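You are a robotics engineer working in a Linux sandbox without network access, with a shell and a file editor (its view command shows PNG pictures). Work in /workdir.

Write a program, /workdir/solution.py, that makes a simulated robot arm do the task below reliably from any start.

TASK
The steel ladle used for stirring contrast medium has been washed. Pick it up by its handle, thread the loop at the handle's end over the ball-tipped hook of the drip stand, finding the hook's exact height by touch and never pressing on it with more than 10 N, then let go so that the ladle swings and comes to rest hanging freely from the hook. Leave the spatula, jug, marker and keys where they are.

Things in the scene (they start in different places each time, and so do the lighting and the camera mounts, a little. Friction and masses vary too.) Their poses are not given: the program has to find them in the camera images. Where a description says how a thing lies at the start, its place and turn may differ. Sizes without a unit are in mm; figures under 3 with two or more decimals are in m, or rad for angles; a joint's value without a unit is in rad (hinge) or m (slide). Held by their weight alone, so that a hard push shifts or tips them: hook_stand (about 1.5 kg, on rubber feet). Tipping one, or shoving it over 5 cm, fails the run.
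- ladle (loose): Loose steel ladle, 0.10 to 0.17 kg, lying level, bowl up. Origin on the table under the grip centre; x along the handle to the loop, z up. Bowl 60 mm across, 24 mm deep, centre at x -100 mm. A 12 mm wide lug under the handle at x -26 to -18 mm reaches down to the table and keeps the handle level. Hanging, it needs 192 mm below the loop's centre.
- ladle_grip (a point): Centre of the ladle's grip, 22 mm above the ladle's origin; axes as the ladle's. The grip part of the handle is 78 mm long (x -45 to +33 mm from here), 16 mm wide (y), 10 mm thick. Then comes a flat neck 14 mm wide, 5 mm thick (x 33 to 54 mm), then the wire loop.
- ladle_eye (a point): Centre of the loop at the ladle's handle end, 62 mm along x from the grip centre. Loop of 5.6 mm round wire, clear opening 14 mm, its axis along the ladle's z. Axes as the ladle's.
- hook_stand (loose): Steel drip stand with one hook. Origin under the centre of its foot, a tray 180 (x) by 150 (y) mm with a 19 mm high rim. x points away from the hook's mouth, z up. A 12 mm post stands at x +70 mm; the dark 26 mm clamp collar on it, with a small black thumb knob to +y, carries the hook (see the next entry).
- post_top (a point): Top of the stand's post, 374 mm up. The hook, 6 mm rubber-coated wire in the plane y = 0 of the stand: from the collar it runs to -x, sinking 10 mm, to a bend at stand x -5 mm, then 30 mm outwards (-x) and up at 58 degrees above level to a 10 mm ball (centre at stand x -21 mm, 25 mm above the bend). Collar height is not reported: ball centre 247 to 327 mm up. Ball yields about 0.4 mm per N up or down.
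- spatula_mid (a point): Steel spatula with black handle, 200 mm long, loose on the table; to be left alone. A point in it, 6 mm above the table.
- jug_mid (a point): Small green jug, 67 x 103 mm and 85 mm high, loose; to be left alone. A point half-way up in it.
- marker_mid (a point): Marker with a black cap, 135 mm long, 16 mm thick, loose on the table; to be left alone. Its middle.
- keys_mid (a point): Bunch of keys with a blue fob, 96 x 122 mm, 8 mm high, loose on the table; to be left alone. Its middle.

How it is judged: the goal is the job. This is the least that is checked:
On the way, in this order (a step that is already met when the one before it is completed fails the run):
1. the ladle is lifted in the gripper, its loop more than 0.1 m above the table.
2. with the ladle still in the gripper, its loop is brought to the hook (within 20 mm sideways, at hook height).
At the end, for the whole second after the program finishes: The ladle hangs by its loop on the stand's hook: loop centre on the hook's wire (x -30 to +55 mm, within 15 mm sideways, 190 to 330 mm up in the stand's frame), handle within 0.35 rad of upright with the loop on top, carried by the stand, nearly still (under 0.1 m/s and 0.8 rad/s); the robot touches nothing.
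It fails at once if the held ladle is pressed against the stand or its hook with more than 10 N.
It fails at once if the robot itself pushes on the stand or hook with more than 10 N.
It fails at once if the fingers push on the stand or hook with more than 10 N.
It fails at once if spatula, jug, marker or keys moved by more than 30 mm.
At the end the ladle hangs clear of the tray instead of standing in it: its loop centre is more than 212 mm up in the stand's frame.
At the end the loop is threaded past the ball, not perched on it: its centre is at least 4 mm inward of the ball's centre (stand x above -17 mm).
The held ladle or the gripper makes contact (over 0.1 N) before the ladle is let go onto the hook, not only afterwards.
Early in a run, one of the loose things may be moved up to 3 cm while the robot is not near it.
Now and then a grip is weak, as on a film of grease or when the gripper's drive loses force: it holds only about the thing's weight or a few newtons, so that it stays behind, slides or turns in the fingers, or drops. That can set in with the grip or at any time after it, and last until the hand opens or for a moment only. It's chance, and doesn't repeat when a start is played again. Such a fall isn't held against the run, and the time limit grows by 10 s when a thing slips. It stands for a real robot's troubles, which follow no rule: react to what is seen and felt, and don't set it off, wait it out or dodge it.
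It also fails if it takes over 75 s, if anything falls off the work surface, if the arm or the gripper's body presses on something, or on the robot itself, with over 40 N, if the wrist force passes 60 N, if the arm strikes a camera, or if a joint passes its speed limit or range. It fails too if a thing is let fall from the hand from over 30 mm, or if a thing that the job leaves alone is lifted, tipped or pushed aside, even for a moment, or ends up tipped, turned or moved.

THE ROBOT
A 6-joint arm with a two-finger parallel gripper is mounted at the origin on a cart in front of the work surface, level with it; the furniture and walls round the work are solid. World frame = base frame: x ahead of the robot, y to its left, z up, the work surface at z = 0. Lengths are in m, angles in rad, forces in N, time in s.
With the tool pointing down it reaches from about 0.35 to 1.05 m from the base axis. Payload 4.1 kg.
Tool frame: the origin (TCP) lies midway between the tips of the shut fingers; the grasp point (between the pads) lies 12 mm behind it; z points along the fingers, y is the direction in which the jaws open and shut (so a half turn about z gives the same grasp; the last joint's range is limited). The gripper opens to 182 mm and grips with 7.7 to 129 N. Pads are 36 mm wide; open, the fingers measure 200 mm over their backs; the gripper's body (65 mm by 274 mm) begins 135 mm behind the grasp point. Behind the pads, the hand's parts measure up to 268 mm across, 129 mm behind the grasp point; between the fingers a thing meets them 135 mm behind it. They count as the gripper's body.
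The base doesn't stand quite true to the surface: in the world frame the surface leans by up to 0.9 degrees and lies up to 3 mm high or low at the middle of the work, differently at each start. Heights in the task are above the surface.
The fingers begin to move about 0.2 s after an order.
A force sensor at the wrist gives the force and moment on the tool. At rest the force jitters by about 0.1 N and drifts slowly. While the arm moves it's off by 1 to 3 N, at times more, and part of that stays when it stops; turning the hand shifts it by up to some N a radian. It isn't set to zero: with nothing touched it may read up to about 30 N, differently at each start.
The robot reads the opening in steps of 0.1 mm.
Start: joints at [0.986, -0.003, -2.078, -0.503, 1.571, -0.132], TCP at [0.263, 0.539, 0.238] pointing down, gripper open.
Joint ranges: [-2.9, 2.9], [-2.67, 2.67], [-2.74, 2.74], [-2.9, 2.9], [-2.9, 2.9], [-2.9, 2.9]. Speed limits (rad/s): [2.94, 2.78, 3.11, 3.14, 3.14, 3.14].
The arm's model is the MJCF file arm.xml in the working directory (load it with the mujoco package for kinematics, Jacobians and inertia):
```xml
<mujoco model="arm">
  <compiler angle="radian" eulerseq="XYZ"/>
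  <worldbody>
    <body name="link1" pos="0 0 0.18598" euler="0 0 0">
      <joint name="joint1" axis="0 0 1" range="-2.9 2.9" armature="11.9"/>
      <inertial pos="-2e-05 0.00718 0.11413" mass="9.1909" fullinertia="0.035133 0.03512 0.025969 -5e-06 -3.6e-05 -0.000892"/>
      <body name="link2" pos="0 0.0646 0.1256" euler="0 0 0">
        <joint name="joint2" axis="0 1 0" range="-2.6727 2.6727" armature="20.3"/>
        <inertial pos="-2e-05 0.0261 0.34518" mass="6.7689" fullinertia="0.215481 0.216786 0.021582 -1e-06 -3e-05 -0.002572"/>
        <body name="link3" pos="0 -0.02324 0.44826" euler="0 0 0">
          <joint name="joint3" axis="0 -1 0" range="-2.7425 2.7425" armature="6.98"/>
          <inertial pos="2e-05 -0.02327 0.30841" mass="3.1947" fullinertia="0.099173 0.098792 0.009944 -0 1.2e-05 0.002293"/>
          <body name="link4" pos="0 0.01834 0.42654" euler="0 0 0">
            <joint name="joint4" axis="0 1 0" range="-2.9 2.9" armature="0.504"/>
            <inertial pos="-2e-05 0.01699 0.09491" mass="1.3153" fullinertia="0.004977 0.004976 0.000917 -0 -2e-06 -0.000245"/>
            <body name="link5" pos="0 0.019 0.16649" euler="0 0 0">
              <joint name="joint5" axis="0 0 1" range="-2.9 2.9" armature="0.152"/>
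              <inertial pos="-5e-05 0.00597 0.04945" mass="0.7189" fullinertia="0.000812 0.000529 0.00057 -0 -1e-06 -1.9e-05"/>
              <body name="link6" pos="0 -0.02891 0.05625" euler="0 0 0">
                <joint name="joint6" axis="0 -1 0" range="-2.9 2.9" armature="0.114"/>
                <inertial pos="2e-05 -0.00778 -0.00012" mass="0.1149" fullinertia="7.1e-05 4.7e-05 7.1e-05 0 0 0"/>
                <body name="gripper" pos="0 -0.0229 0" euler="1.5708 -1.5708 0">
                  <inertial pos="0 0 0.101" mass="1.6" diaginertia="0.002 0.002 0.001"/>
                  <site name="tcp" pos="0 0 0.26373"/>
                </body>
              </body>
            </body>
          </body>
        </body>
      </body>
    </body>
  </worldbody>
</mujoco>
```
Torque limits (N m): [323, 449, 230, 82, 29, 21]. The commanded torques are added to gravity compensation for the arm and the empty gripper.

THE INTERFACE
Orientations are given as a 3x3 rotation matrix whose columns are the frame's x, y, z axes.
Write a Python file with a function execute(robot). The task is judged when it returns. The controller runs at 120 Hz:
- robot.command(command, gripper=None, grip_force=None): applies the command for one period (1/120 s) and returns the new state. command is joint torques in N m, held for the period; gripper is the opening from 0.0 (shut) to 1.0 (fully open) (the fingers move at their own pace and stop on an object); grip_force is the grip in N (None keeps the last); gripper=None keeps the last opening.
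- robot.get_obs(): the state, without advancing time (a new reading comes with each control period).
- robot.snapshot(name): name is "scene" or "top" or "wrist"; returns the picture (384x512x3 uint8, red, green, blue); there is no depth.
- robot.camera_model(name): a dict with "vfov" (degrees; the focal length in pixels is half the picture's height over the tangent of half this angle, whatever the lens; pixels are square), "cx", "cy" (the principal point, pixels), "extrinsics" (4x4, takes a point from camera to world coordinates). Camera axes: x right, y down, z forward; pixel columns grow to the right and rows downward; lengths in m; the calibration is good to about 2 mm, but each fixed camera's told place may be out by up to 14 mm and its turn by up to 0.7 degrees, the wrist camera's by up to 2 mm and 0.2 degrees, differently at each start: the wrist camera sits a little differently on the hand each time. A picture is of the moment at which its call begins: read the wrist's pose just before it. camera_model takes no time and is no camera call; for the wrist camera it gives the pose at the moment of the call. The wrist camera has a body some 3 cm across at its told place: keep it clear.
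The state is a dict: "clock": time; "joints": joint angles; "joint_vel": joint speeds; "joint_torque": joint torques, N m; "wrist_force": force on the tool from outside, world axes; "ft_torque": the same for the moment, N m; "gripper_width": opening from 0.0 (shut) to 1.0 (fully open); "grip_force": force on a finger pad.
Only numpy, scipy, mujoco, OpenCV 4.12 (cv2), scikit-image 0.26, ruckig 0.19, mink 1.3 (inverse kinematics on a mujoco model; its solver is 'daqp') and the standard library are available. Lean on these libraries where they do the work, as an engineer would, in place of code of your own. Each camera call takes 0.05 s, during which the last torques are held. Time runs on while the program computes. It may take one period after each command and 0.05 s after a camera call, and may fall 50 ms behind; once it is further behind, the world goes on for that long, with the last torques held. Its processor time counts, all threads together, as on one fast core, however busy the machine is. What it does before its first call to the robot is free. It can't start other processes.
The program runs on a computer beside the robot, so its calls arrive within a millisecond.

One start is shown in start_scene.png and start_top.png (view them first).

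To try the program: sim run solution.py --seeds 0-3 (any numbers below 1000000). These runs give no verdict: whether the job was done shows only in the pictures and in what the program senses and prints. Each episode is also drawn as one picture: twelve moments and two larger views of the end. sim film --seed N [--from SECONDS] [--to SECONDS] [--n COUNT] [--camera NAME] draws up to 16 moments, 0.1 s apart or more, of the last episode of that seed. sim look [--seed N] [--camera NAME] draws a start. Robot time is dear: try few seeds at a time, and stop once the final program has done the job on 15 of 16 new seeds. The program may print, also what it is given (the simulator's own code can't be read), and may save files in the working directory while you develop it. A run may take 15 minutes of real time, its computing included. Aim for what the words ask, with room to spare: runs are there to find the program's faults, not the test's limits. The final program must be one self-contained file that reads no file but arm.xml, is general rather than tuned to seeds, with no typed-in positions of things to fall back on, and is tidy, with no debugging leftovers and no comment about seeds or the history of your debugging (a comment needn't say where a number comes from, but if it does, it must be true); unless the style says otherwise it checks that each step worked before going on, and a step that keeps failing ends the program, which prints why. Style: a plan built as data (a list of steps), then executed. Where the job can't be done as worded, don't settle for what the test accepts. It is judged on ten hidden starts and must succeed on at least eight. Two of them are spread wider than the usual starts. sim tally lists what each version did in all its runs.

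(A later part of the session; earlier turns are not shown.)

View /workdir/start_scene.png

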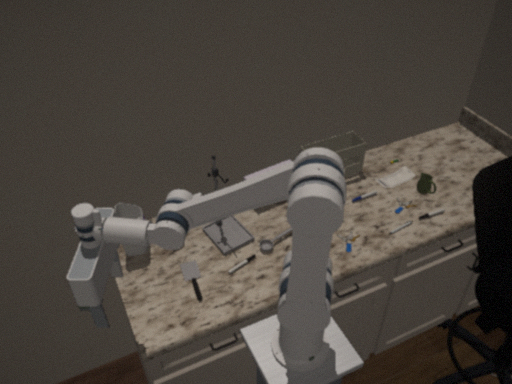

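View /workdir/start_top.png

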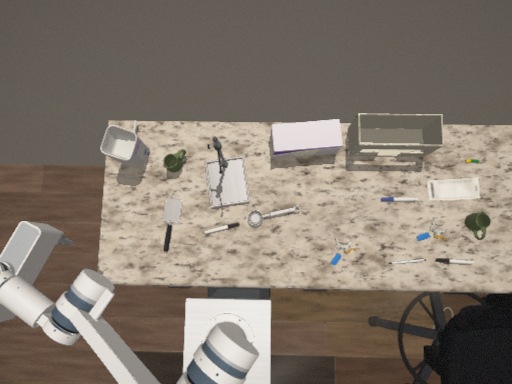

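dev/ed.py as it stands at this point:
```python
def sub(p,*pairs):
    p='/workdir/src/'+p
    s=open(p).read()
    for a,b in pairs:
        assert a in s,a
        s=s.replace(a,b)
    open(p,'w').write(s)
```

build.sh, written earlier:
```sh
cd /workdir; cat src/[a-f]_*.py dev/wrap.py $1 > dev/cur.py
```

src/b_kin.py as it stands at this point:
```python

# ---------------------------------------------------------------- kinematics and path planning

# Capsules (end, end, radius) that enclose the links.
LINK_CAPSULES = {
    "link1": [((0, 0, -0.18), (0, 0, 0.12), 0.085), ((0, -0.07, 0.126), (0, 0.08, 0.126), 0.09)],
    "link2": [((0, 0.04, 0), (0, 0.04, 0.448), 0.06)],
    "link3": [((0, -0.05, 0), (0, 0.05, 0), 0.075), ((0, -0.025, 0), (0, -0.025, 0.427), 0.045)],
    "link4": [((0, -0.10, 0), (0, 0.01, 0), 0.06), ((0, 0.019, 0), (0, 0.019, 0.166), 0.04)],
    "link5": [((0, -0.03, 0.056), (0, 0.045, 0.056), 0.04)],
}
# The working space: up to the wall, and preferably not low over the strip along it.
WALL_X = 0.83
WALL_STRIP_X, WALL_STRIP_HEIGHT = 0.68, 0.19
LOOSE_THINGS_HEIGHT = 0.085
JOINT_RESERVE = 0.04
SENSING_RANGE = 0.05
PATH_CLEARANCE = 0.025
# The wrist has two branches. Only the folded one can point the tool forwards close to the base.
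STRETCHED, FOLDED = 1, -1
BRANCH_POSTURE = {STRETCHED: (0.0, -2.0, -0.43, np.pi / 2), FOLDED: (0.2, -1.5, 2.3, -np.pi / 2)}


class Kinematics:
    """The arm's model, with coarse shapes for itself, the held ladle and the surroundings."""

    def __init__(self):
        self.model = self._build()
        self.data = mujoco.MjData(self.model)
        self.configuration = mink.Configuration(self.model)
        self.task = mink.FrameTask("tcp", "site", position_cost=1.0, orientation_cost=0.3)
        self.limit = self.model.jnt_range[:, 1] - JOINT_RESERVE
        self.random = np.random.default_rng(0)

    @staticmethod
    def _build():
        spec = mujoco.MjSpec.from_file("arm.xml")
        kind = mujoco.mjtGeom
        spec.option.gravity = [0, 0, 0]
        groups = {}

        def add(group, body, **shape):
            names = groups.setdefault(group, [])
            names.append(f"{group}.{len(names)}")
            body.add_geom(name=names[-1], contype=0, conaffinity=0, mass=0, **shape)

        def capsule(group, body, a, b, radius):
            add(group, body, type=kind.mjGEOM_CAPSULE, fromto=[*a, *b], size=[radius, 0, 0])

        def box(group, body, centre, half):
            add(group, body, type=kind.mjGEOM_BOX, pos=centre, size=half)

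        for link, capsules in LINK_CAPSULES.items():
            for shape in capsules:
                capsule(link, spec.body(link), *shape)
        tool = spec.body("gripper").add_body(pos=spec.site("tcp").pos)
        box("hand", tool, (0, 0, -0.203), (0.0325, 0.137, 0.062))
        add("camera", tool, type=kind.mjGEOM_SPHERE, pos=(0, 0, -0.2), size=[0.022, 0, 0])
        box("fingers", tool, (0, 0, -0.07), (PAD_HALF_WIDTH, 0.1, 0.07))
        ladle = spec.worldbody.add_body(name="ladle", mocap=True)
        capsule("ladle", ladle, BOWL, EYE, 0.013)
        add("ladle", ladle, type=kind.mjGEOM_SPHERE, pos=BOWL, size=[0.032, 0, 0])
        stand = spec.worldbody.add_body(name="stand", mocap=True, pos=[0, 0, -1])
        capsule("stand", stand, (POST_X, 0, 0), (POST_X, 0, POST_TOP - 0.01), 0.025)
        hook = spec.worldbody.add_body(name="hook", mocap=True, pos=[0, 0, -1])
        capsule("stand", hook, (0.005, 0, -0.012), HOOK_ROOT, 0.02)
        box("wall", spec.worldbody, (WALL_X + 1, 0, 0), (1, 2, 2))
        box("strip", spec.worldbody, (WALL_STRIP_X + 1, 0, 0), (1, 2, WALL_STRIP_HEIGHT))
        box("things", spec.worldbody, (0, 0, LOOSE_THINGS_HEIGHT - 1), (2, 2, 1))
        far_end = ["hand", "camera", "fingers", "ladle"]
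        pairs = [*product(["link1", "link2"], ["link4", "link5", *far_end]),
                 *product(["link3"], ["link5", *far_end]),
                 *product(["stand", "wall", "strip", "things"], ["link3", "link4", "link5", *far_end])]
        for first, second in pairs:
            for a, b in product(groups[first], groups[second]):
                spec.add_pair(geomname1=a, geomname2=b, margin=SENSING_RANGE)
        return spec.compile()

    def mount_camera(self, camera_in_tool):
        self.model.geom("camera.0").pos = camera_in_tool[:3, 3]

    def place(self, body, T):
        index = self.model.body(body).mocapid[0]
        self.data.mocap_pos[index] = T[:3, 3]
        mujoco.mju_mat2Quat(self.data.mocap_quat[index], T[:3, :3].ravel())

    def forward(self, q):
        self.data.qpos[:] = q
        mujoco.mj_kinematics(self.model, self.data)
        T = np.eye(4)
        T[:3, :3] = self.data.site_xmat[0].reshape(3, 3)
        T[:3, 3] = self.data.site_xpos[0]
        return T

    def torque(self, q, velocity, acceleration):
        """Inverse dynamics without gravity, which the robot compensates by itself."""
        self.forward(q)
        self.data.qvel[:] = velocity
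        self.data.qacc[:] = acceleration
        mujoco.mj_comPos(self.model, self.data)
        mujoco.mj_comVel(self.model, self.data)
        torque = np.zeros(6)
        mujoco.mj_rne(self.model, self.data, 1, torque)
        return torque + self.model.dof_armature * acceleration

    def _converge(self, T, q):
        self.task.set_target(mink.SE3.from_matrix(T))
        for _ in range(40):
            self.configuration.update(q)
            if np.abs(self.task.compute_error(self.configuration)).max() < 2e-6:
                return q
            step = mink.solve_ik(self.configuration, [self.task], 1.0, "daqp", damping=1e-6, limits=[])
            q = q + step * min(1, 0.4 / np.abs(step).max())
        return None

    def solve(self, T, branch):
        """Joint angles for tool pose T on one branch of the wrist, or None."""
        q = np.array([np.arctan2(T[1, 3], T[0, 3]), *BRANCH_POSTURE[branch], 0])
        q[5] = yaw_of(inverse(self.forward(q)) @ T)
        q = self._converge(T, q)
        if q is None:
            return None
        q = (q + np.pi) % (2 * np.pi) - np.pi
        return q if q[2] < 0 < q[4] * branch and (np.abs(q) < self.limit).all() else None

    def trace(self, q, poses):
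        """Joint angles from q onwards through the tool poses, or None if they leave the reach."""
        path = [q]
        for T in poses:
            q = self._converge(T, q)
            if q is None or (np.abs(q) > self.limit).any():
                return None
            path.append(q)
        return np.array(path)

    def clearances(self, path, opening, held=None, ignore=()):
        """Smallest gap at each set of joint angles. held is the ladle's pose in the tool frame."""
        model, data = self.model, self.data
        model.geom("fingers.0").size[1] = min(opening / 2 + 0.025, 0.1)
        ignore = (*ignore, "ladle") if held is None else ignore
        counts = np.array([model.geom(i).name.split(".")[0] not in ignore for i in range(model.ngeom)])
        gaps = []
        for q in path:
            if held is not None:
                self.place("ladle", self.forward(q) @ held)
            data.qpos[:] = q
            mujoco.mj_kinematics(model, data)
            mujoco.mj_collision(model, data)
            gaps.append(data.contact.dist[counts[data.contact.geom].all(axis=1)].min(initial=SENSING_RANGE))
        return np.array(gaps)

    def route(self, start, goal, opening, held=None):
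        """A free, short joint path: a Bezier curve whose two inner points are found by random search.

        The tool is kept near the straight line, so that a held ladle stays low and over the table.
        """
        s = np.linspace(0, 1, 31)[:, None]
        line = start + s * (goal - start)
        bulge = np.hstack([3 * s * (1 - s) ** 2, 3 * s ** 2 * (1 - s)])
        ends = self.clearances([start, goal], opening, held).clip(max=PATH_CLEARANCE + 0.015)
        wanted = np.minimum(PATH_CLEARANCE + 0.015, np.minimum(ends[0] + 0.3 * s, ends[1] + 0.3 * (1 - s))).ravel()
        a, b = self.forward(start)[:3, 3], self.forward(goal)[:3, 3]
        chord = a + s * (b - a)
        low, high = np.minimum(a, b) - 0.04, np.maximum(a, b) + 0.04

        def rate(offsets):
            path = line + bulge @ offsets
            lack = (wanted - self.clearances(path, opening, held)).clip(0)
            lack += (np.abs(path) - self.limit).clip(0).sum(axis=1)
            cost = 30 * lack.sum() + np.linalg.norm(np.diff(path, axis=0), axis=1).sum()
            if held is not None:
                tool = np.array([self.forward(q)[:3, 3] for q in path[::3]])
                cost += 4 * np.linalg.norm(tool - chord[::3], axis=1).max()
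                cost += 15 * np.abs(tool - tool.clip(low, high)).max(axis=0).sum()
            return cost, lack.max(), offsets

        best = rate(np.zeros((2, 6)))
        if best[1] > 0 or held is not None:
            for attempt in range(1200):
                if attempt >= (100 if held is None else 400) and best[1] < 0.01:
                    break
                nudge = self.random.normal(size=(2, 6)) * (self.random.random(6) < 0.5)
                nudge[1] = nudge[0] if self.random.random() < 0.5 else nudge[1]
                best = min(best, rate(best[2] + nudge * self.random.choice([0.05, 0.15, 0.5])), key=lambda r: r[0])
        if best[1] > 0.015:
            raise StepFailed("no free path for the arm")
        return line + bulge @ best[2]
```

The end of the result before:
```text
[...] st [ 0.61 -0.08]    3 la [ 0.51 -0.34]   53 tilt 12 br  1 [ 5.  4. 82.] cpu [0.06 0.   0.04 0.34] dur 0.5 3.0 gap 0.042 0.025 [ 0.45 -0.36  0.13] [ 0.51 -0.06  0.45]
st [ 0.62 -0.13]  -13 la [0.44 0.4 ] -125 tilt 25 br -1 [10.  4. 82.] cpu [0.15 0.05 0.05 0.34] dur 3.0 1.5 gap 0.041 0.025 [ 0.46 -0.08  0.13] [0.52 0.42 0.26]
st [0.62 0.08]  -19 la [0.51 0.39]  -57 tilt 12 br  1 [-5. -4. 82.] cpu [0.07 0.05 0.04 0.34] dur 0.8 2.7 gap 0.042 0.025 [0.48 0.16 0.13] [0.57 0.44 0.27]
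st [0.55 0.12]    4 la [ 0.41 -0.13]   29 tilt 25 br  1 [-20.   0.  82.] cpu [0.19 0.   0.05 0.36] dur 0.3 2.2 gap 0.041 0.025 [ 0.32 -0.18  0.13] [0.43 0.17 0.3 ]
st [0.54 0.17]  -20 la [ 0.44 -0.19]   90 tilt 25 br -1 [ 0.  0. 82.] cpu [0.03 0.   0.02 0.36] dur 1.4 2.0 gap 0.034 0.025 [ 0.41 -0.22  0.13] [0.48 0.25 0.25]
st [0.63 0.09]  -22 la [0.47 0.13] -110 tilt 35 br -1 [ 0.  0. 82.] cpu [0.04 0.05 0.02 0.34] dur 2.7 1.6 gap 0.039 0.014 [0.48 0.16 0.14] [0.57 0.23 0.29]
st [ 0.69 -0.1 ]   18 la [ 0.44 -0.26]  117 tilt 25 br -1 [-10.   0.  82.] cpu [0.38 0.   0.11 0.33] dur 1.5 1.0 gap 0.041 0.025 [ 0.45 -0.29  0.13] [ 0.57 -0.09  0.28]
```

```bash
cd /workdir; python - <<'E'
import sys;sys.path.insert(0,'dev')
from ed import sub
sub('b_kin.py',('''*product(["stand", "wall", "strip", "things"], ["link3", "link4", "link5", *far_end])]''','''*product(["stand", "wall", "things"], ["link3", "link4", "link5", *far_end]),
                 *product(["strip"], ["link4", "link5", "hand", "camera"])]'''))
E
sh dev/build.sh; sim run dev/cur.py --seeds 0
```

```text
seed 0: ran (28.67 s, 0.97 s of it while the program computed)
  peaks (forces smoothed over 0.04 s; joint_speed as a share of its limit): {'wrist_N': 7.34, 'joint_speed': 0.64}
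  printed:
     0.00 survey 
     0.11 tray contrast=0.9153000116348267 at=[ 0.578 -0.004  0.019] yaw=-0.3491
     0.23 ladle contrast=0.920799970626831 at=[0.446 0.2   0.022] yaw=1.309
     0.23 measure_stand 
     2.44 stand support=0.875 at=[ 0.5711 -0.0022  0.0043] rot=[ 0.0238  0.0041 -0.2866]
     2.52 hook support=1.0 ball=1.0 at=[0.5515 0.0004 0.3164] local=[-0.0218  0.0042  0.312 ] d=[0.     0.     0.0002] yaw=-0.2908
     2.52 measure_ladle 
     5.04 ladle fit up=1 support=0.9646 at=[0.4457 0.2103 0.0279] rot=[ 0.0001 -0.0036  0.0329] tilt=0.4363 q=[ 0.3858  0.0836 -2.185  -0.4236  1.227  -0.8753]
     5.04 pick_up 
     7.98 closed w=0.0157 f=49.9947
     9.03 grip support=0.9848 moved=0.002 eye=[ 0.08    0.0007 -0.0482] rot=[-0.0075 -0.0103 -0.0012]
     9.03 carry 
     9.07 carry att=[-10.   0.  82.] q=[ 0.1784  0.3001 -1.4828  2.4745 -1.2796 -2.5658]
    11.56 sight_hook 
    11.83 grip support=0.8333 moved=0.0007 eye=[ 0.08    0.0008 -0.0475] rot=[-0.0059  0.0053 -0.0002]
    12.62 grip support=0.9242 moved=0.0008 eye=[ 0.08    0.0007 -0.0475] rot=[-0.0039  0.0056 -0.0013]
    12.68 hook support=0.8444 ball=0.8696 at=[0.5516 0.0008 0.3157] local=[-0.0218  0.0045  0.3112] d=[ 0.0001 -0.     -0.0001] yaw=-0.2927
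    12.68 feel_height 
    14.20 grip support=0.7879 moved=0.0002 eye=[ 0.08    0.0007 -0.0481] rot=[-0.0043  0.0012 -0.0001]
    15.43 touch f=[-0.4868 -0.0761  1.1549] down=0.0058
    ball felt at z = 0.3168 m, +1.1 mm from where it was seen
    15.93 thread 
    16.56 grip support=0.8333 moved=0.0003 eye=[ 0.0799  0.0007 -0.048 ] rot=[0.     0.0031 0.0017]
    22.16 seat 
    23.26 touch f=[ 0.1243 -0.0699  1.2915] down=0.005
    23.31 let_go 
    24.81 confirm 
    data/run_2219765.pkl
seed 0 drawn, picture: /workdir/pics/film_2_0.png
1 run
```

```bash
cd /workdir; cat > dev/show.py <<'E'
import pickle,sys,cv2,numpy as np
L,S=pickle.load(open(sys.argv[1],'rb'))
idx=eval(sys.argv[2]) if len(sys.argv)>2 else range(min(len(S),12))
im=[]
for i in idx:
    a=np.clip(S[i][3][...,::-1]*1.4,0,255).astype(np.uint8).copy();cv2.putText(a,'%d %.1f'%(i,S[i][2]['clock']),(5,375),0,.6,(0,255,255),2);im.append(a)
while len(im)%3: im.append(im[0]*0)
cv2.imwrite('m.png',np.vstack([np.hstack(im[i:i+3]) for i in range(0,len(im),3)]))
E
cat > dev/log.py <<'E'
exec(open('dev/cur.py').read())
import sys
L,S=pickle.load(open(sys.argv[1],'rb'));K=Kinematics()
a,b,n=float(sys.argv[2]),float(sys.argv[3]),int(sys.argv[4])
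np.set_printoptions(precision=2)
for o,t,r in L[::n]:
    if a<o['clock']<b:
        T=K.forward(o['joints']);e=None if r is None else (apply(K.forward(r[0]),[.08,0,-.048])-apply(T,[.08,0,-.048]))*1e3
        print('%.2f'%o['clock'],T[:3,3]*1e3,e,None if r is None else (r[0]-o['joints'])*1e3,o['wrist_force'],'%.1f %.1f'%(o['gripper_width']*182,o['grip_force']))
E
python dev/show.py data/run_2219765.pkl "[1,2,3,5,6,7,8,9,10,11,12,14]"; python dev/log.py data/run_2219765.pkl 7 25 18
```

View /workdir/m.png

View /workdir/pics/film_2_0.png

```text
7.12 [437.5  181.24  29.94] [-0.03  0.08  0.48] [-0.03 -1.24  0.23  1.44  0.37 -0.02] [ 1.97  5.1  -7.94] 39.9 0.0
7.28 [437.46 181.22  21.48] [-0.05  0.16  0.37] [-0.07 -0.98  0.16  1.06  0.71 -0.04] [ 2.19  4.6  -9.85] 39.9 0.0
7.42 [437.53 181.25  19.6 ] [-0.12  0.14 -0.07] [-0.08  0.07 -0.07 -0.07  0.82 -0.04] [ 2.38  4.53 -8.7 ] 39.9 0.0
7.58 [437.52 181.25  19.59] None None [ 2.37  4.54 -8.71] 39.9 0.0
7.72 [437.52 181.25  19.59] None None [ 2.38  4.42 -8.78] 39.1 0.0
7.88 [437.51 181.25  19.58] None None [ 2.74  4.26 -9.86] 15.7 50.0
8.03 [437.51 181.25  19.58] None None [ 2.39  4.39 -9.75] 15.7 50.0
8.18 [437.53 181.27  28.42] [-0.03 -0.01 -1.25] [ 0.    3.19 -0.51 -3.54  0.01  0.  ] [  1.64   5.04 -12.39] 15.7 50.0
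8.32 [437.49 181.25  55.11] [-0.01  0.04 -1.5 ] [-0.02  3.61 -1.   -4.65  0.21 -0.02] [  2.29   3.57 -10.14] 15.7 50.0
8.47 [437.49 181.25  83.06] [-0.04  0.07 -1.58] [-0.05  3.46 -1.32 -4.78  0.4  -0.02] [  1.85   4.43 -10.24] 15.7 50.0
8.62 [437.48 181.25 111.77] [-0.05  0.11 -1.63] [-0.07  3.21 -1.62 -4.84  0.59 -0.04] [  2.1    3.78 -11.32] 15.7 50.0
8.78 [437.51 181.26 136.85] [-0.11  0.13 -0.82] [-0.09  1.37 -0.95 -2.26  0.79 -0.04] [ 3.29  4.76 -7.38] 15.7 50.0
8.93 [437.44 181.23 139.46] [-0.04  0.17  0.07] [-0.08 -0.11  0.09  0.1   0.78 -0.05] [  2.28   4.97 -10.1 ] 15.7 50.0
9.47 [436.94 181.55 139.39] [ 0.19 -0.37  0.01] [-0.29  0.09  0.05 -0.01 -1.05 -0.47] [ 3.45  3.64 -9.82] 15.7 50.0
9.62 [423.68 177.84 141.87] [ 2.45 -0.4   0.57] [-4.67 -0.46 -1.22 -6.78  3.96  3.15] [ 5.3   4.05 -9.59] 15.7 50.0
9.77 [400.11 163.48 157.8 ] [3.76 0.73 0.19] [ -7.67  -1.32  -2.51 -13.67   8.94   6.06] [  1.33   5.63 -11.25] 15.7 50.0
9.92 [393.83 145.73 196.56] [ 2.46  1.69 -1.08] [ -5.94  -1.95  -2.96 -15.48   9.6    6.29] [ -0.28   5.11 -12.09] 15.7 50.0
10.07 [411.78 143.64 242.16] [ 0.94  1.65 -1.99] [ -3.54  -2.39  -3.21 -16.2    9.77   6.22] [  0.05   4.48 -11.7 ] 15.7 50.0
10.22 [442.95 158.74 276.61] [-0.28  1.19 -2.2 ] [ -0.92  -2.73  -3.43 -16.62  10.04   6.4 ] [-0.78  3.82 -9.74] 15.7 50.0
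10.37 [476.3  179.03 287.39] [-1.06  0.75 -1.77] [  1.45  -2.82  -3.7  -16.69  10.32   6.86] [  1.07   2.5  -10.2 ] 15.7 50.0
10.52 [503.1  187.79 274.03] [-1.37  0.97 -1.05] [  3.93  -2.57  -3.91 -16.25  10.11   7.73] [ 1.58  2.68 -9.22] 15.7 50.0
10.67 [516.89 176.33 248.09] [-1.29  1.51 -0.52] [  5.93  -2.08  -4.16 -15.46   9.73   9.04] [ 3.26  2.78 -8.01] 15.7 50.0
10.82 [515.23 148.19 226.37] [-0.94  1.98 -0.54] [  7.32  -1.14  -4.36 -14.27   9.13  10.86] [ 2.41  1.65 -9.9 ] 15.7 50.0
10.97 [502.16 115.13 222.67] [-0.6   2.02 -1.05] [  7.99   0.04  -4.61 -12.64   8.37  13.01] [ 4.    3.15 -9.96] 15.7 50.0
11.12 [486.73  88.44 242.83] [-0.33  1.5  -1.82] [ 7.15  1.43 -4.26 -9.67  6.62 13.95] [ 2.93  0.75 -8.7 ] 15.7 50.0
11.27 [478.73  76.33 269.69] [-0.11  0.67 -1.31] [ 3.31  1.22 -2.12 -4.07  2.42  7.46] [ 3.13  2.17 -6.94] 15.7 50.0
11.42 [476.75  73.55 280.57] [ 0.    0.3  -0.18] [ 0.18  0.05 -0.14 -0.23 -0.9   0.31] [ 3.44  2.74 -8.32] 15.7 50.0
11.57 [476.73  73.57 280.66] None None [ 3.54  3.53 -9.35] 15.7 50.0
11.72 [476.73  73.58 280.66] [ 0.01  0.25 -0.06] [-0.07 -0.05  0.06  0.1  -1.07 -0.25] [ 3.47  3.51 -9.4 ] 15.7 50.0
11.92 [476.64  73.43 280.64] [0.07 0.06 0.03] [ 0.04  0.01  0.1  -0.07 -0.05 -0.24] [ 4.4   5.26 -9.67] 15.7 50.0
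12.07 [472.24  58.32 280.43] [ 0.52  1.9  -0.11] [4.32 2.57 2.88 1.32 0.59 3.95] [ 4.31  5.87 -9.4 ] 15.7 50.0
12.22 [462.11  24.64 279.59] [ 0.61  2.23 -0.06] [5.84 2.76 2.97 1.41 1.38 5.36] [ 3.48  3.02 -8.49] 15.7 50.0
12.37 [454.62  -0.14 278.98] [ 0.26  1.02 -0.07] [ 2.29  0.88  0.92  0.41 -0.18  2.03] [ 2.85  1.57 -9.18] 15.7 50.0
12.52 [453.71  -3.02 278.88] [ 0.05  0.22 -0.05] [-0.12 -0.07 -0.04 -0.06 -1.06 -0.15] [ 3.73  3.4  -9.42] 15.7 50.0
12.78 [453.97  -2.93 278.88] [-0.1  -0.03  0.  ] [-0.   -0.13 -0.16  0.06  0.08  0.21] [ 2.23  2.68 -9.15] 15.7 50.0
12.93 [467.27   2.58 278.49] [-1.31 -0.88  0.16] [-1.51 -2.91 -3.36 -0.59  0.99 -1.26] [ 3.28  2.46 -9.44] 15.7 50.0
13.07 [488.22  10.45 278.1 ] [-1.23 -0.82  0.13] [-1.31 -2.8  -3.46 -0.81  0.89 -1.18] [ 3.93  3.47 -8.78] 15.7 50.0
13.22 [508.76  18.23 277.65] [-1.11 -0.8   0.16] [-1.08 -2.6  -3.27 -0.89  1.06 -0.99] [ 4.41  3.43 -9.21] 15.7 50.0
13.38 [516.43  21.08 277.55] [-0.04 -0.37  0.08] [0.04 0.11 0.04 0.02 1.51 0.06] [ 3.24  3.51 -9.05] 15.7 50.0
13.53 [516.43  21.07 277.55] None None [ 2.93  3.2  -8.85] 15.7 50.0
13.68 [516.37  21.07 275.07] [ 0.04 -0.04  0.38] [ 0.01 -0.15  0.68  0.69  0.18  0.01] [ 3.45  3.3  -8.39] 15.7 50.0
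13.82 [516.43  21.08 266.42] [-0.03 -0.21  0.56] [ 0.03 -0.23  0.85  1.05  0.89  0.03] [ 3.04  3.31 -8.98] 15.7 50.0
13.97 [516.42  21.07 259.84] [-0.04 -0.35  0.24] [ 0.05 -0.05  0.24  0.24  1.46  0.07] [ 2.41  3.49 -9.39] 15.7 50.0
14.12 [516.46  21.07 259.58] [-0.07 -0.35  0.05] [ 0.06  0.07 -0.07 -0.06  1.5   0.07] [ 3.13  3.59 -9.01] 15.7 50.0
14.32 [516.46  21.08 259.58] [-0.   -0.   -0.05] [ 0.    0.03 -0.09 -0.1   0.    0.  ] [ 3.23  3.62 -8.96] 15.7 50.0
14.47 [516.45  21.08 258.7 ] [ 0.   -0.    0.04] [-0.    0.01  0.12  0.14 -0.01  0.01] [ 3.45  3.36 -8.86] 15.7 50.0
14.62 [516.47  21.08 257.66] [-0.01  0.    0.04] [ 0.   -0.    0.1   0.17 -0.    0.01] [ 3.09  3.12 -9.04] 15.7 50.0
14.78 [516.47  21.08 256.65] [-0.01  0.    0.02] [ 0.    0.    0.06  0.12 -0.    0.  ] [ 3.4   3.41 -8.9 ] 15.7 50.0
14.93 [516.45  21.08 255.59] [0.01 0.   0.05] [-0.   -0.02  0.1   0.11 -0.01 -0.  ] [ 3.57  3.17 -9.21] 15.7 50.0
15.07 [516.46  21.08 254.55] [-0.    0.    0.05] [-0.   -0.02  0.09  0.13 -0.01  0.  ] [ 3.39  3.35 -8.35] 15.7 50.0
15.22 [516.43  21.07 253.56] [0.03 0.   0.03] [-0.    0.    0.08  0.02 -0.02 -0.  ] [ 2.62  3.5  -7.37] 15.7 50.0
15.38 [516.46  21.07 253.43] [ 0.    0.01 -0.09] [ 0.01  0.11 -0.05 -0.08 -0.02 -0.01] [ 2.54  3.4  -7.14] 15.7 50.0
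15.53 [516.45  21.07 253.49] [-0.07  0.04  0.01] [ 0.1  -0.04 -0.05  0.15  0.05  0.1 ] [ 3.01  3.04 -7.9 ] 15.7 50.0
15.68 [512.66  23.72 256.68] [ 0.15 -0.76 -0.03] [-0.33  0.61  0.31 -0.3   2.37 -0.24] [ 3.92  3.4  -9.3 ] 15.7 50.0
15.82 [510.53  24.38 258.6 ] [-0.09 -0.33  0.12] [ 0.08 -0.04 -0.05  0.05  1.44  0.06] [ 3.6   3.23 -9.18] 15.7 50.0
15.97 [510.53  24.39 258.6 ] None None [ 3.46  3.71 -9.32] 15.7 50.0
16.12 [509.38  24.77 255.83] [ 0.14 -0.31  0.49] [-0.05  0.01  1.02  0.7   0.92  0.69] [ 3.81  3.48 -8.62] 15.7 50.0
16.27 [506.36  25.26 248.13] [ 0.09 -0.42  0.49] [-0.09  0.03  0.92  0.79  1.51 -0.18] [ 3.2   3.26 -9.91] 15.7 50.0
16.43 [505.61  25.26 246.28] [-0.05 -0.35  0.13] [ 0.06 -0.04 -0.04 -0.07  1.52  0.05] [ 2.95  3.28 -8.8 ] 15.7 50.0
16.62 [505.62  25.27 246.29] [-0.  0. -0.] [ 0.    0.   -0.   -0.   -0.    0.01] [ 3.16  3.34 -8.89] 15.7 50.0
16.77 [506.29  25.03 245.11] [-0.03 -0.06  0.15] [ 0.01 -0.21  0.01  0.12  0.4  -0.46] [ 3.22  3.35 -9.02] 15.7 50.0
16.93 [507.84  24.42 242.6 ] [-0.1  -0.15  0.22] [ 0.09 -0.24  0.06  0.29  0.73  0.22] [ 3.9   2.98 -9.  ] 15.7 50.0
17.07 [509.3   23.84 240.08] [-0.03 -0.08  0.24] [ 0.09 -0.23  0.17  0.27  0.44  0.16] [ 3.69  3.25 -8.54] 15.7 50.0
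17.23 [510.85  23.28 237.6 ] [-0.03  0.07  0.17] [ 0.05 -0.25  0.11  0.27 -0.2   0.08] [ 3.41  3.44 -9.28] 15.7 50.0
17.38 [512.4   22.69 235.13] [-0.03  0.27  0.08] [ 0.04 -0.26  0.03  0.27 -1.01  0.07] [ 3.14  2.84 -9.27] 15.7 50.0
17.52 [513.92  22.09 232.64] [0.   0.47 0.02] [ 0.07 -0.25  0.04  0.26 -1.72  0.03] [ 3.2   3.18 -9.89] 15.7 50.0
17.68 [515.46  21.53 230.15] [ 0.01  0.6  -0.04] [ 0.05 -0.26  0.    0.25 -2.27  0.06] [ 2.71  3.31 -9.7 ] 15.7 50.0
17.82 [517.01  21.52 227.51] [-0.03  0.26  0.1 ] [ 0.07 -0.28  0.02  0.24 -0.88  0.05] [ 3.02  3.5  -9.22] 15.7 50.0
17.98 [518.61  21.08 225.05] [-0.07  0.26  0.03] [ 0.07 -0.24 -0.08  0.25 -0.92  0.05] [ 3.63  3.47 -8.36] 15.7 50.0
18.12 [520.1   20.67 222.47] [-0.04  0.26  0.08] [ 0.05 -0.27 -0.    0.24 -0.92  0.07] [ 3.51  3.41 -9.12] 15.7 50.0
18.27 [521.6   20.3  220.08] [-0.05  0.25  0.02] [ 0.04 -0.2  -0.07  0.18 -0.9   0.05] [ 3.81  3.37 -9.3 ] 15.7 50.0
18.43 [521.87  20.25 219.51] [ 0.09  0.21 -0.08] [-0.09  0.05  0.07 -0.06 -0.98 -0.12] [ 3.42  3.   -9.19] 15.7 50.0
18.62 [521.87  20.26 219.51] [-0. -0. -0.] [ 0.   -0.01 -0.01 -0.01  0.01 -0.  ] [ 3.43  3.   -9.23] 15.7 50.0
18.77 [524.03  20.49 216.52] [-0.18 -0.56  0.45] [-0.06  0.05  0.7   1.44  2.29 -0.87] [ 3.56  3.9  -8.56] 15.7 50.0
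18.93 [527.73  19.03 212.14] [-0.15 -0.38  0.32] [-0.17  0.15  0.79  1.5   1.05  0.27] [ 4.03  3.14 -9.  ] 15.7 50.0
19.07 [530.65  17.99 209.48] [-0.11 -0.4   0.21] [-0.24  0.39  0.85  1.46  1.02  0.09] [ 3.24  2.98 -9.35] 15.7 50.0
19.23 [532.98  16.96 208.04] [-0.1  -0.39  0.14] [-0.24  0.5   0.86  1.43  0.97  0.06] [ 3.23  3.74 -8.72] 15.7 50.0
19.38 [534.95  16.   207.33] [-0.08 -0.4   0.12] [-0.26  0.56  0.88  1.41  0.98  0.07] [ 2.91  3.08 -9.65] 15.7 50.0
19.52 [536.79  15.08 206.84] [-0.08 -0.42  0.14] [-0.29  0.53  0.89  1.42  0.99  0.1 ] [ 3.31  3.47 -9.02] 15.7 50.0
19.68 [538.66  14.14 206.29] [-0.09 -0.41  0.14] [-0.25  0.51  0.88  1.44  1.04  0.11] [ 3.27  3.69 -8.98] 15.7 50.0
19.82 [540.58  13.22 205.64] [-0.11 -0.41  0.16] [-0.23  0.46  0.85  1.43  1.07  0.14] [ 3.17  3.22 -9.04] 15.7 50.0
19.98 [542.5   12.31 204.9 ] [-0.1  -0.41  0.17] [-0.23  0.45  0.87  1.45  1.07  0.14] [ 3.22  3.4  -8.82] 15.7 50.0
20.12 [544.48  11.42 204.14] [-0.12 -0.42  0.15] [-0.23  0.46  0.84  1.49  1.11  0.18] [ 3.23  3.54 -8.6 ] 15.7 50.0
20.27 [546.45  10.53 203.32] [-0.13 -0.43  0.16] [-0.24  0.43  0.82  1.48  1.12  0.18] [ 3.51  3.19 -9.05] 15.7 50.0
20.43 [548.39   9.64 202.5 ] [-0.12 -0.42  0.15] [-0.22  0.45  0.84  1.46  1.14  0.22] [ 3.43  3.29 -8.83] 15.7 50.0
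20.57 [550.34   8.77 201.66] [-0.12 -0.43  0.19] [-0.23  0.39  0.86  1.5   1.15  0.22] [ 3.35  3.47 -8.84] 15.7 50.0
20.73 [552.28   7.89 200.91] [-0.13 -0.42  0.17] [-0.21  0.4   0.82  1.47  1.15  0.24] [ 3.29  3.71 -8.97] 15.7 50.0
20.88 [554.18   7.03 200.18] [-0.12 -0.42  0.18] [-0.2   0.39  0.85  1.48  1.18  0.27] [ 2.98  3.37 -8.77] 15.7 50.0
21.02 [556.08   6.17 199.57] [-0.14 -0.43  0.17] [-0.21  0.38  0.82  1.51  1.18  0.3 ] [ 3.06  3.63 -8.71] 15.7 50.0
21.18 [557.91   5.3  199.05] [-0.14 -0.42  0.17] [-0.18  0.37  0.81  1.49  1.2   0.29] [ 2.95  3.38 -8.64] 15.7 50.0
21.32 [559.7    4.46 198.67] [-0.14 -0.43  0.15] [-0.19  0.41  0.82  1.51  1.23  0.3 ] [ 2.92  3.73 -8.5 ] 15.7 50.0
21.48 [561.42   3.6  198.44] [-0.14 -0.43  0.14] [-0.18  0.41  0.81  1.48  1.23  0.33] [ 3.04  3.89 -8.48] 15.7 50.0
21.62 [563.07   2.73 198.35] [-0.13 -0.41  0.16] [-0.15  0.39  0.85  1.51  1.22  0.33] [ 3.43  3.49 -8.83] 15.7 50.0
21.77 [564.67   1.89 198.5 ] [-0.15 -0.42  0.13] [-0.17  0.41  0.81  1.51  1.22  0.37] [ 3.23  4.1  -8.91] 15.7 50.0
21.93 [565.83   1.23 198.75] [-0.15 -0.41  0.13] [-0.06  0.13  0.25  0.48  1.54  0.12] [ 3.11  3.88 -8.45] 15.7 50.0
22.07 [565.89   1.15 198.76] [-0.14 -0.37  0.16] [ 0.05 -0.03 -0.03 -0.05  1.7  -0.04] [ 2.96  3.64 -8.55] 15.7 50.0
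22.27 [565.88   1.15 198.76] [ 0.   -0.   -0.02] [-0.    0.03 -0.03 -0.08  0.    0.01] [ 2.95  3.63 -8.53] 15.7 50.0
22.43 [565.88   1.14 197.93] [0.01 0.   0.04] [ 0.   -0.03  0.08  0.11 -0.   -0.  ] [ 3.33  3.89 -8.43] 15.7 50.0
22.57 [565.91   1.15 196.88] [-0.02 -0.    0.05] [ 0.   -0.07  0.05  0.17  0.    0.01] [ 3.33  3.73 -8.5 ] 15.7 50.0
22.73 [565.87   1.15 195.82] [ 0.01 -0.01  0.06] [-0.01 -0.04  0.1   0.15  0.01  0.01] [ 2.99  3.4  -8.68] 15.7 50.0
22.88 [565.9    1.15 194.76] [-0.01 -0.    0.06] [-0.   -0.1   0.05  0.14  0.01  0.  ] [ 3.26  4.01 -8.73] 15.7 50.0
23.02 [565.92   1.15 193.75] [-0.02 -0.    0.03] [-0.01 -0.04  0.05  0.19 -0.02  0.01] [ 3.14  3.49 -6.97] 15.7 50.0
23.18 [565.94   1.14 193.42] [-0.04  0.   -0.09] [-0.    0.09 -0.08  0.02 -0.04  0.01] [ 3.17  3.37 -6.19] 15.7 50.0
23.38 [565.95   1.14 193.42] None None [ 3.16  3.42 -6.27] 15.7 50.0
23.52 [565.94   1.15 193.41] None None [ 3.04  3.3  -6.52] 16.6 0.0
23.68 [565.94   1.15 193.41] None None [ 3.12  3.22 -6.73] 46.9 0.0
23.82 [565.94   1.14 193.41] None None [ 3.27  3.32 -6.76] 77.0 0.0
23.98 [565.94   1.15 193.41] None None [ 3.13  3.23 -6.89] 79.9 0.0
24.12 [565.92   1.26 193.55] [-0.09 -0.05 -0.04] [ 0.01  0.05 -0.01  0.25  0.17  0.17] [ 4.38  2.47 -7.66] 80.0 0.0
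24.27 [555.4    6.67 201.35] [ 0.8  -0.82 -0.58] [-1.65  2.03  0.83 -1.73  0.24 -1.03] [ 3.78  3.44 -6.9 ] 80.0 0.0
24.43 [539.21  14.33 213.59] [ 0.77 -0.74 -0.54] [-1.69  1.8   0.62 -1.77  0.06 -1.22] [ 2.99  3.18 -6.57] 80.0 0.0
24.57 [524.46  21.38 224.74] [ 0.51 -0.63 -0.33] [-1.32  1.2   0.34 -1.33  0.4  -0.96] [ 2.54  4.26 -5.79] 80.0 0.0
24.73 [521.36  22.78 227.14] [-0.15 -0.25  0.13] [ 0.09 -0.07 -0.06  0.08  1.21  0.06] [ 2.73  3.67 -6.98] 80.0 0.0
24.93 [521.36  22.79 227.14] None None [ 2.88  3.69 -6.93] 80.0 0.0
```

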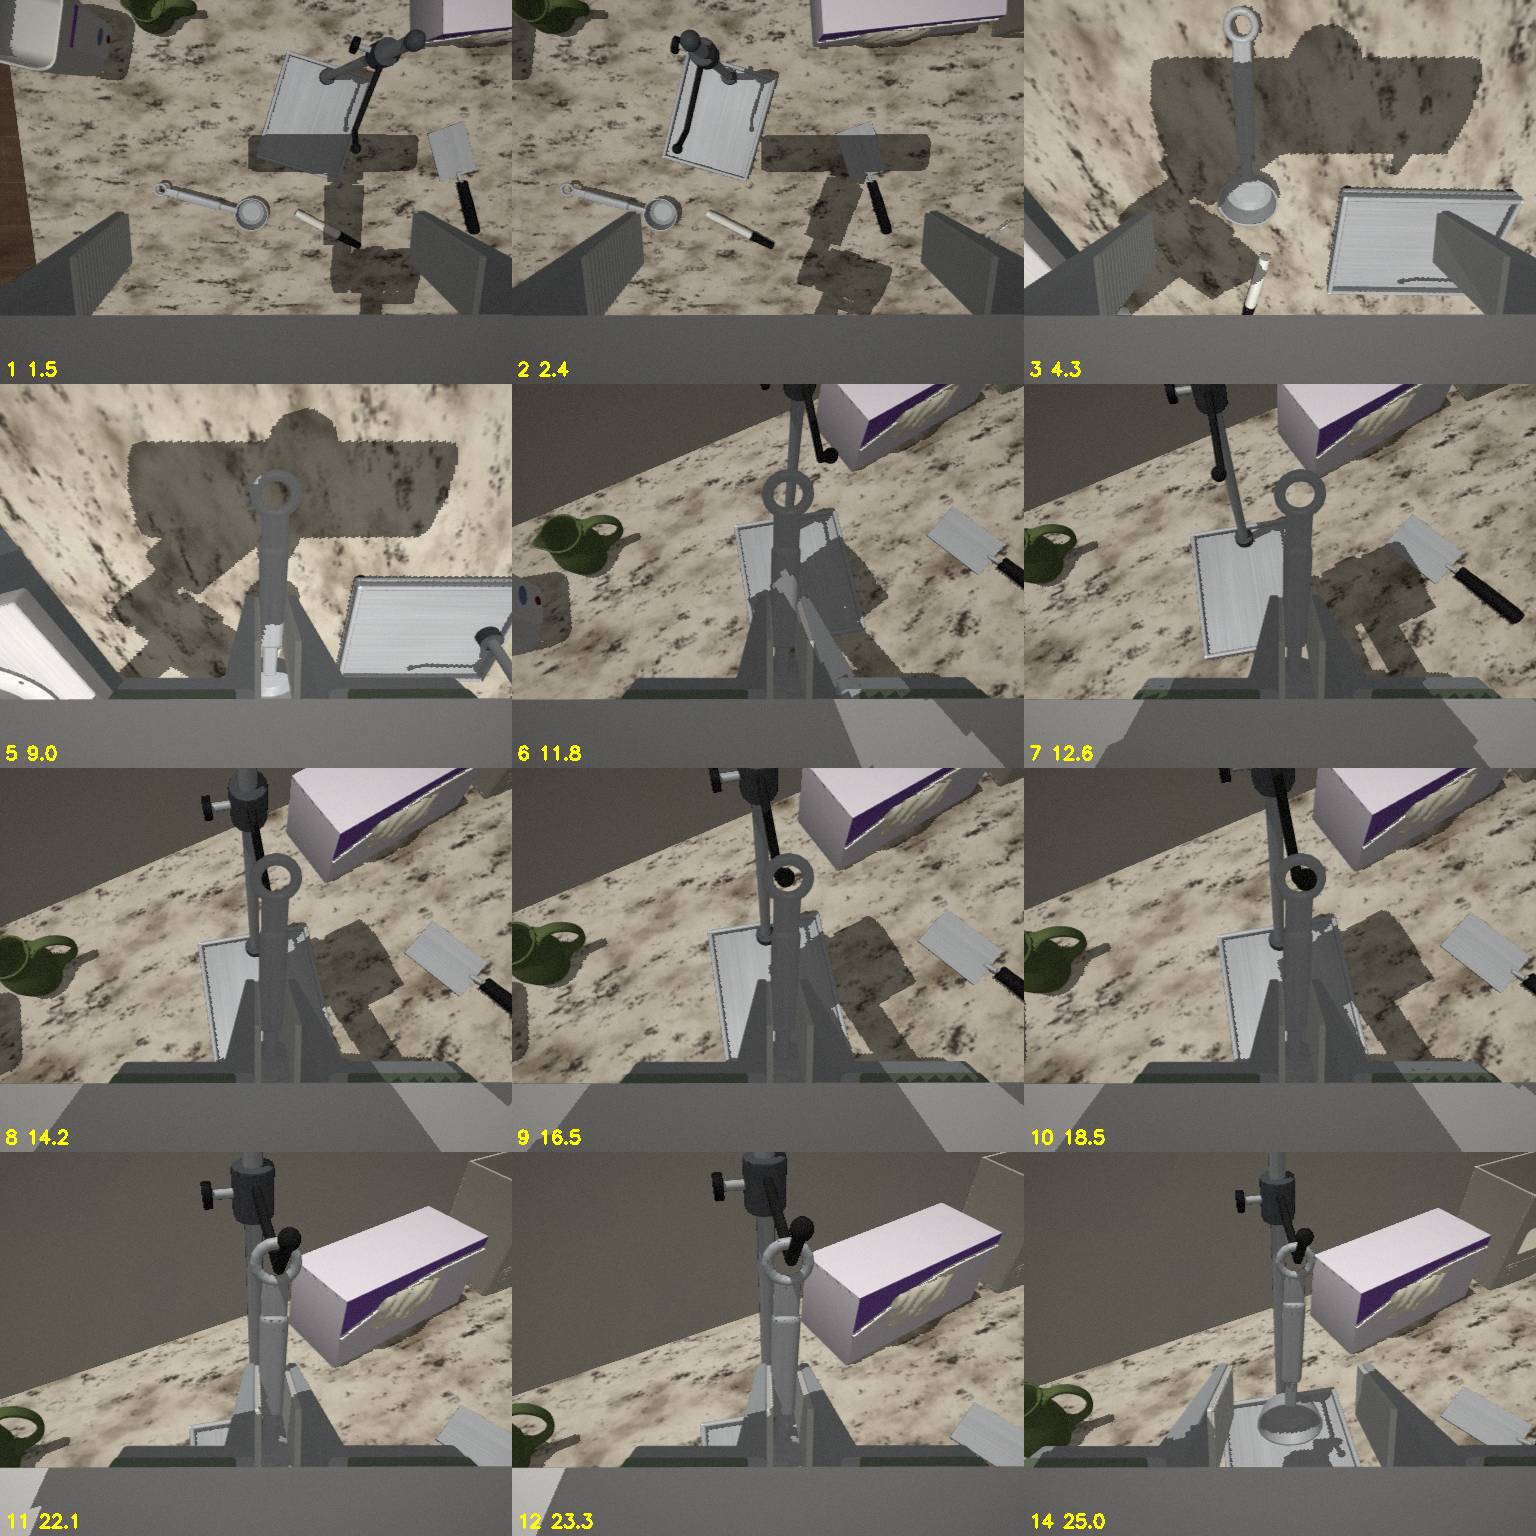

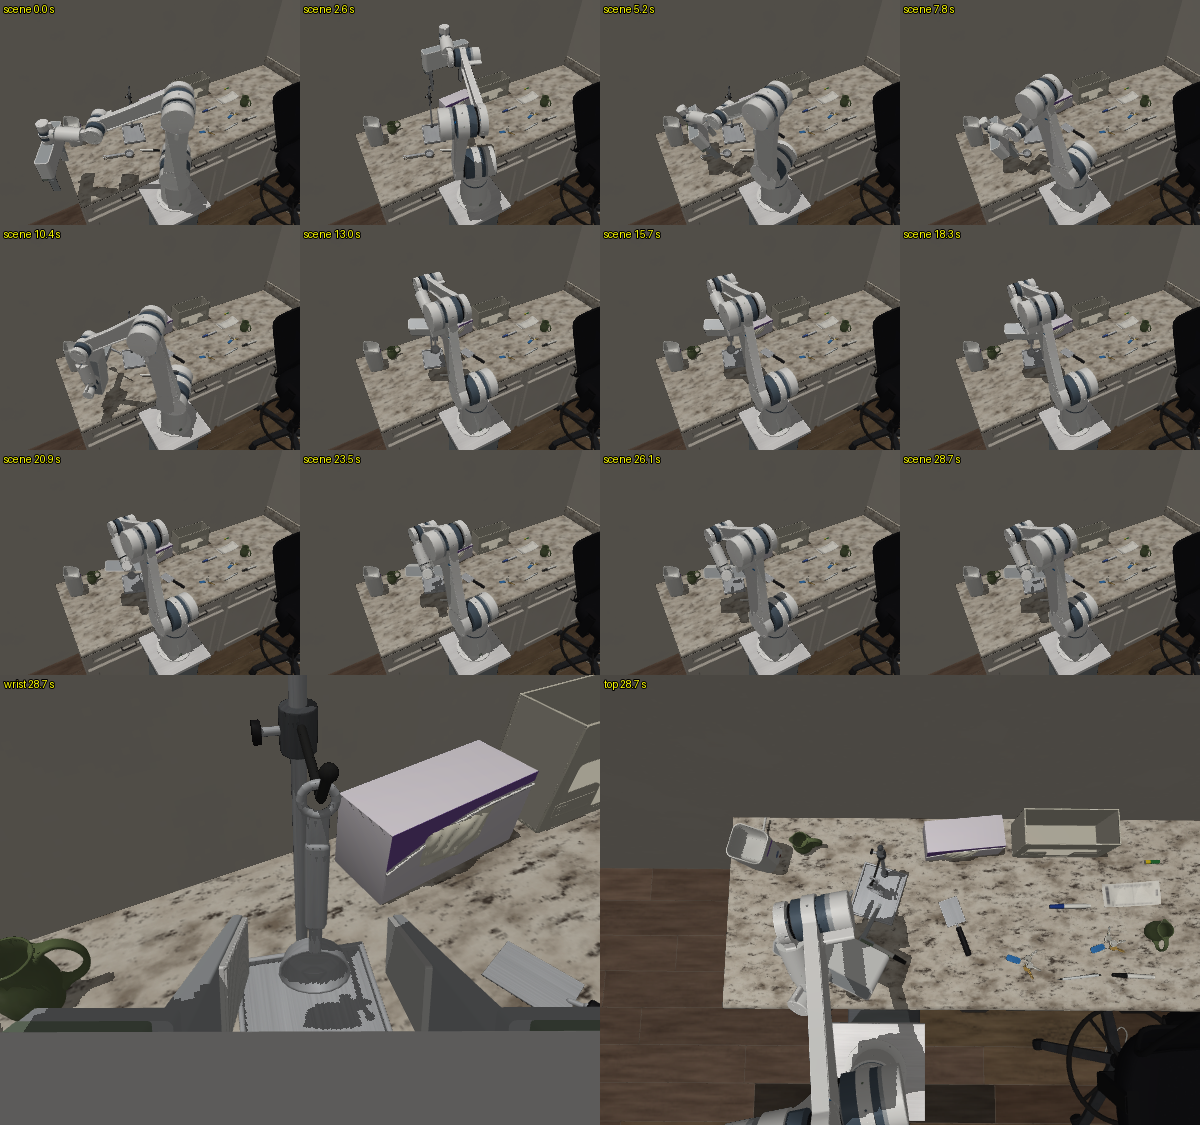

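```bash
cd /workdir; cat > dev/t5.py <<'E'
exec(open('dev/cur.py').read())
L,S=pickle.load(open('data/run_2219765.pkl','rb'));K=Kinematics();K.mount_camera(pose([.0815,-.0095,-.244]))
t=np.array([l[0]['clock'] for l in L]);q=np.array([l[0]['joints'] for l in L]);v=np.array([l[0]['joint_vel'] for l in L]);u=np.array([l[1] for l in L]);F=np.array([l[0]['wrist_force'] for l in L])
need=np.array([K.torque(q[i-1],(v[i]+v[i-1])/2,(v[i]-v[i-1])*120) for i in range(len(L))])
for j in range(6):
    k=np.where((abs(v[:,j])>.03)&(abs(np.roll(v[:,j],1))>.03))[0];A=np.c_[np.sign(v[k,j]),v[k,j],k*0+1];print(j,np.linalg.lstsq(A,u[k,j]-need[k,j],rcond=None)[0])
for a,b in((14.3,15),(16.7,18.3),(18.7,21.8),(22.3,22.9)):
    k=(t>a)&(t<b);f=F[k]-F[k].mean(0);print(f.std(0),[round((f[n:]*f[:-n]).mean()/(f*f).mean(),2) for n in(1,2,4,8,16)])
k=(t>15)&(t<15.3);print(np.c_[t[k],[K.forward(x)[2,3]*1e3 for x in q[k]],F[k]][::2])
cv2.imwrite('m.png',np.hstack([cv2.resize(s[3][60:330,220:330,::-1],None,fx=1.3,fy=1.3) for s in S[13:]])*2//1)
for a,b in zip(S[13:],S[14:]): print(a[2]['clock'],np.abs(cv2.GaussianBlur(a[3].astype(float)-b[3],(0,0),1))[90:300,240:300].max())
j=Job.__new__(Job);j.kinematics=K;j.stand=pose([.67,.11,0],-.23*Z);K.place('stand',j.stand);j.hook=j.stand@pose([BALL_X,0,.32]);K.place('hook',j.hook)
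def worst(q):
    K.clearances([q],.016,ignore=['things']);c=K.data.contact
    r=[(round(float(d),3),K.model.geom(g[0]).name,K.model.geom(g[1]).name) for d,g in zip(c.dist,c.geom) if not any(K.model.geom(x).name[:5] in('ladle','thing') for x in g)]
    return min(r) if r else None
l=pose([.37,-.22,.022],np.radians(-126)*Z)
for tl in GRASP_TILTS:
    g=grasp_pose(l,tl,0);print(np.degrees(tl),next(j.hang_options(inverse(g)@l),None))
    for br in(1,-1):
        for T in [g]+ladle_viewpoints(g):
            q=K.solve(T,br);print('   ',br,q,None if q is None else worst(q))
E
python dev/t5.py
```

```text
0 [29.943  35.0376 -0.0488]
1 [24.3715 28.9978 -0.5621]
2 [18.1959 17.3389  0.4528]
3 [5.6362 2.2584 0.0126]
4 [2.1709 1.1691 0.0736]
5 [ 1.1897  0.4996 -0.0004]
[0.2186 0.1392 0.2446] [np.float64(0.49), np.float64(0.15), np.float64(0.12), np.float64(0.23), np.float64(0.05)]
[0.4177 0.3026 0.4205] [np.float64(0.65), np.float64(0.27), np.float64(0.3), np.float64(0.45), np.float64(0.19)]
[0.2802 0.2914 0.3049] [np.float64(0.73), np.float64(0.56), np.float64(0.52), np.float64(0.33), np.float64(0.2)]
[0.296  0.1917 0.217 ] [np.float64(0.54), np.float64(0.16), np.float64(0.16), np.float64(0.19), np.float64(0.12)]
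[[ 15.0083 254.9997   3.0481   3.3248  -9.0521]
 [ 15.025  254.8825   3.3075   3.3523  -9.1452]
 [ 15.0417 254.763    3.2899   3.3572  -9.0158]
 [ 15.0583 254.6597   3.034    3.4668  -8.8811]
 [ 15.075  254.548    3.3876   3.3501  -8.3511]
 [ 15.0917 254.4094   2.9444   3.5341  -8.6961]
 [ 15.1083 254.3107   3.0846   3.4449  -8.5425]
 [ 15.125  254.2217   3.0284   3.4947  -7.8259]
 [ 15.1417 254.0789   2.5352   3.5241  -8.295 ]
 [ 15.1583 253.9594   2.7568   3.3768  -8.211 ]
 [ 15.175  253.8518   2.7854   3.501   -7.5024]
 [ 15.1917 253.7442   2.918    3.5493  -7.4472]
 [ 15.2083 253.6269   2.5488   3.2867  -7.5205]
 [ 15.225  253.5618   2.6198   3.5023  -7.3675]
 [ 15.2417 253.5267   2.7724   3.5071  -6.9881]
 [ 15.2583 253.476    2.4951   3.4223  -7.2345]
 [ 15.275  253.4479   2.6926   3.3248  -7.3252]
 [ 15.2917 253.4433   2.5068   3.5608  -7.1108]]
24.8083 79.26000835701426
25.0083 81.5540676197011
25.2083 77.37506186745378
25.4083 78.32490220218811
25.6083 78.82391886849372
25.8083 79.35631057548115
26.0083 72.58144541885409
26.2083 78.40279214479449
26.4083 40.19722865643177
26.6083 78.14817783820746
26.8083 40.33754712637009
25.0 (Attitude(twist=np.float64(-0.08726646259971647), roll=np.float64(0.0), release_pitch=np.float64(1.4311699866353502)), array([ 0.3444,  0.563 , -1.1049,  2.5864, -1.2391, -2.5579]))
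    1 [-0.9587  0.2367 -2.6663 -1.182   1.9821  1.2091] None
    1 [-0.9876 -0.3482 -2.6268 -0.5453  1.9776  1.1779] None
    1 [-0.934  -0.1268 -2.4967 -0.6596  1.9856  1.2357] None
    -1 [-0.9587  0.9264 -1.4739  2.4623 -1.9821 -1.9325] (0.031, 'link3.1', 'link5.0')
    -1 [-0.9876  0.6871 -1.583   2.6047 -1.9776 -1.9637] (0.005, 'link3.1', 'link5.0')
    -1 [-0.934   0.8087 -1.3383  2.7047 -1.9856 -1.9059] (-0.013, 'link3.1', 'link5.0')
35.0 None
    1 [-1.0575  0.2362 -2.6284 -1.0103  2.1195  1.0613] None
    1 [-1.0937 -0.3075 -2.5858 -0.4031  2.109   1.0209] None
    1 [-1.0264 -0.0977 -2.4637 -0.5302  2.1279  1.0965] None
    -1 [-1.0575  1.0222 -1.4438  2.5299 -2.1195 -2.0803] (0.019, 'link3.1', 'link5.0')
    -1 [-1.0937  0.7756 -1.5872  2.654  -2.109  -2.1207] (-0.005, 'link3.1', 'link5.0')
    -1 [-1.0264  0.8832 -1.3419  2.7523 -2.1279 -2.0451] (-0.023, 'link3.1', 'link5.0')
12.000000000000002 (Attitude(twist=np.float64(-0.17453292519943295), roll=np.float64(-0.06981317007977318), release_pitch=np.float64(1.4311699866353502)), array([ 0.4575,  0.5032, -1.2419,  2.379 , -1.0151, -2.3897]))
    1 [-0.8097  0.2553 -2.6843 -1.3304  1.7767  1.3854] (0.049, 'link1.1', 'link4.0')
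    1 [-0.8261 -0.3534 -2.6526 -0.6867  1.7761  1.3687] None
    1 [-0.7959 -0.1335 -2.5147 -0.775   1.7773  1.3995] None
    -1 [-0.8097  0.8517 -1.4876  2.4114 -1.7767 -1.7562] (0.042, 'link3.1', 'link5.0')
    -1 [-0.8261  0.6198 -1.5681  2.5662 -1.7761 -1.7729] (0.015, 'link3.1', 'link5.0')
    -1 [-0.7959  0.7538 -1.3247  2.6693 -1.7773 -1.742 ] (-0.003, 'link3.1', 'link5.0')
0.0 (Attitude(twist=np.float64(-0.17453292519943295), roll=np.float64(-0.06981317007977318), release_pitch=np.float64(1.3089969389957472)), array([ 0.5341,  0.434 , -1.3997,  2.1405, -0.8277, -2.4324]))
    1 [-0.6615  0.2693 -2.6734 -1.372   1.5708  1.5376] None
    1 [-0.6645 -0.3269 -2.6471 -0.7494  1.5708  1.5346] None
    1 [-0.659  -0.1186 -2.507  -0.8175  1.5708  1.5401] None
    -1 [-0.6615  0.8368 -1.4699  2.4057 -1.5708 -1.604 ] (0.047, 'link3.1', 'link5.0')
    -1 [-0.6645  0.61   -1.5399  2.5625 -1.5708 -1.607 ] (0.02, 'link3.1', 'link5.0')
    -1 [-0.659   0.7475 -1.2976  2.6673 -1.5708 -1.6015] (0.003, 'link3.1', 'link5.0')
```

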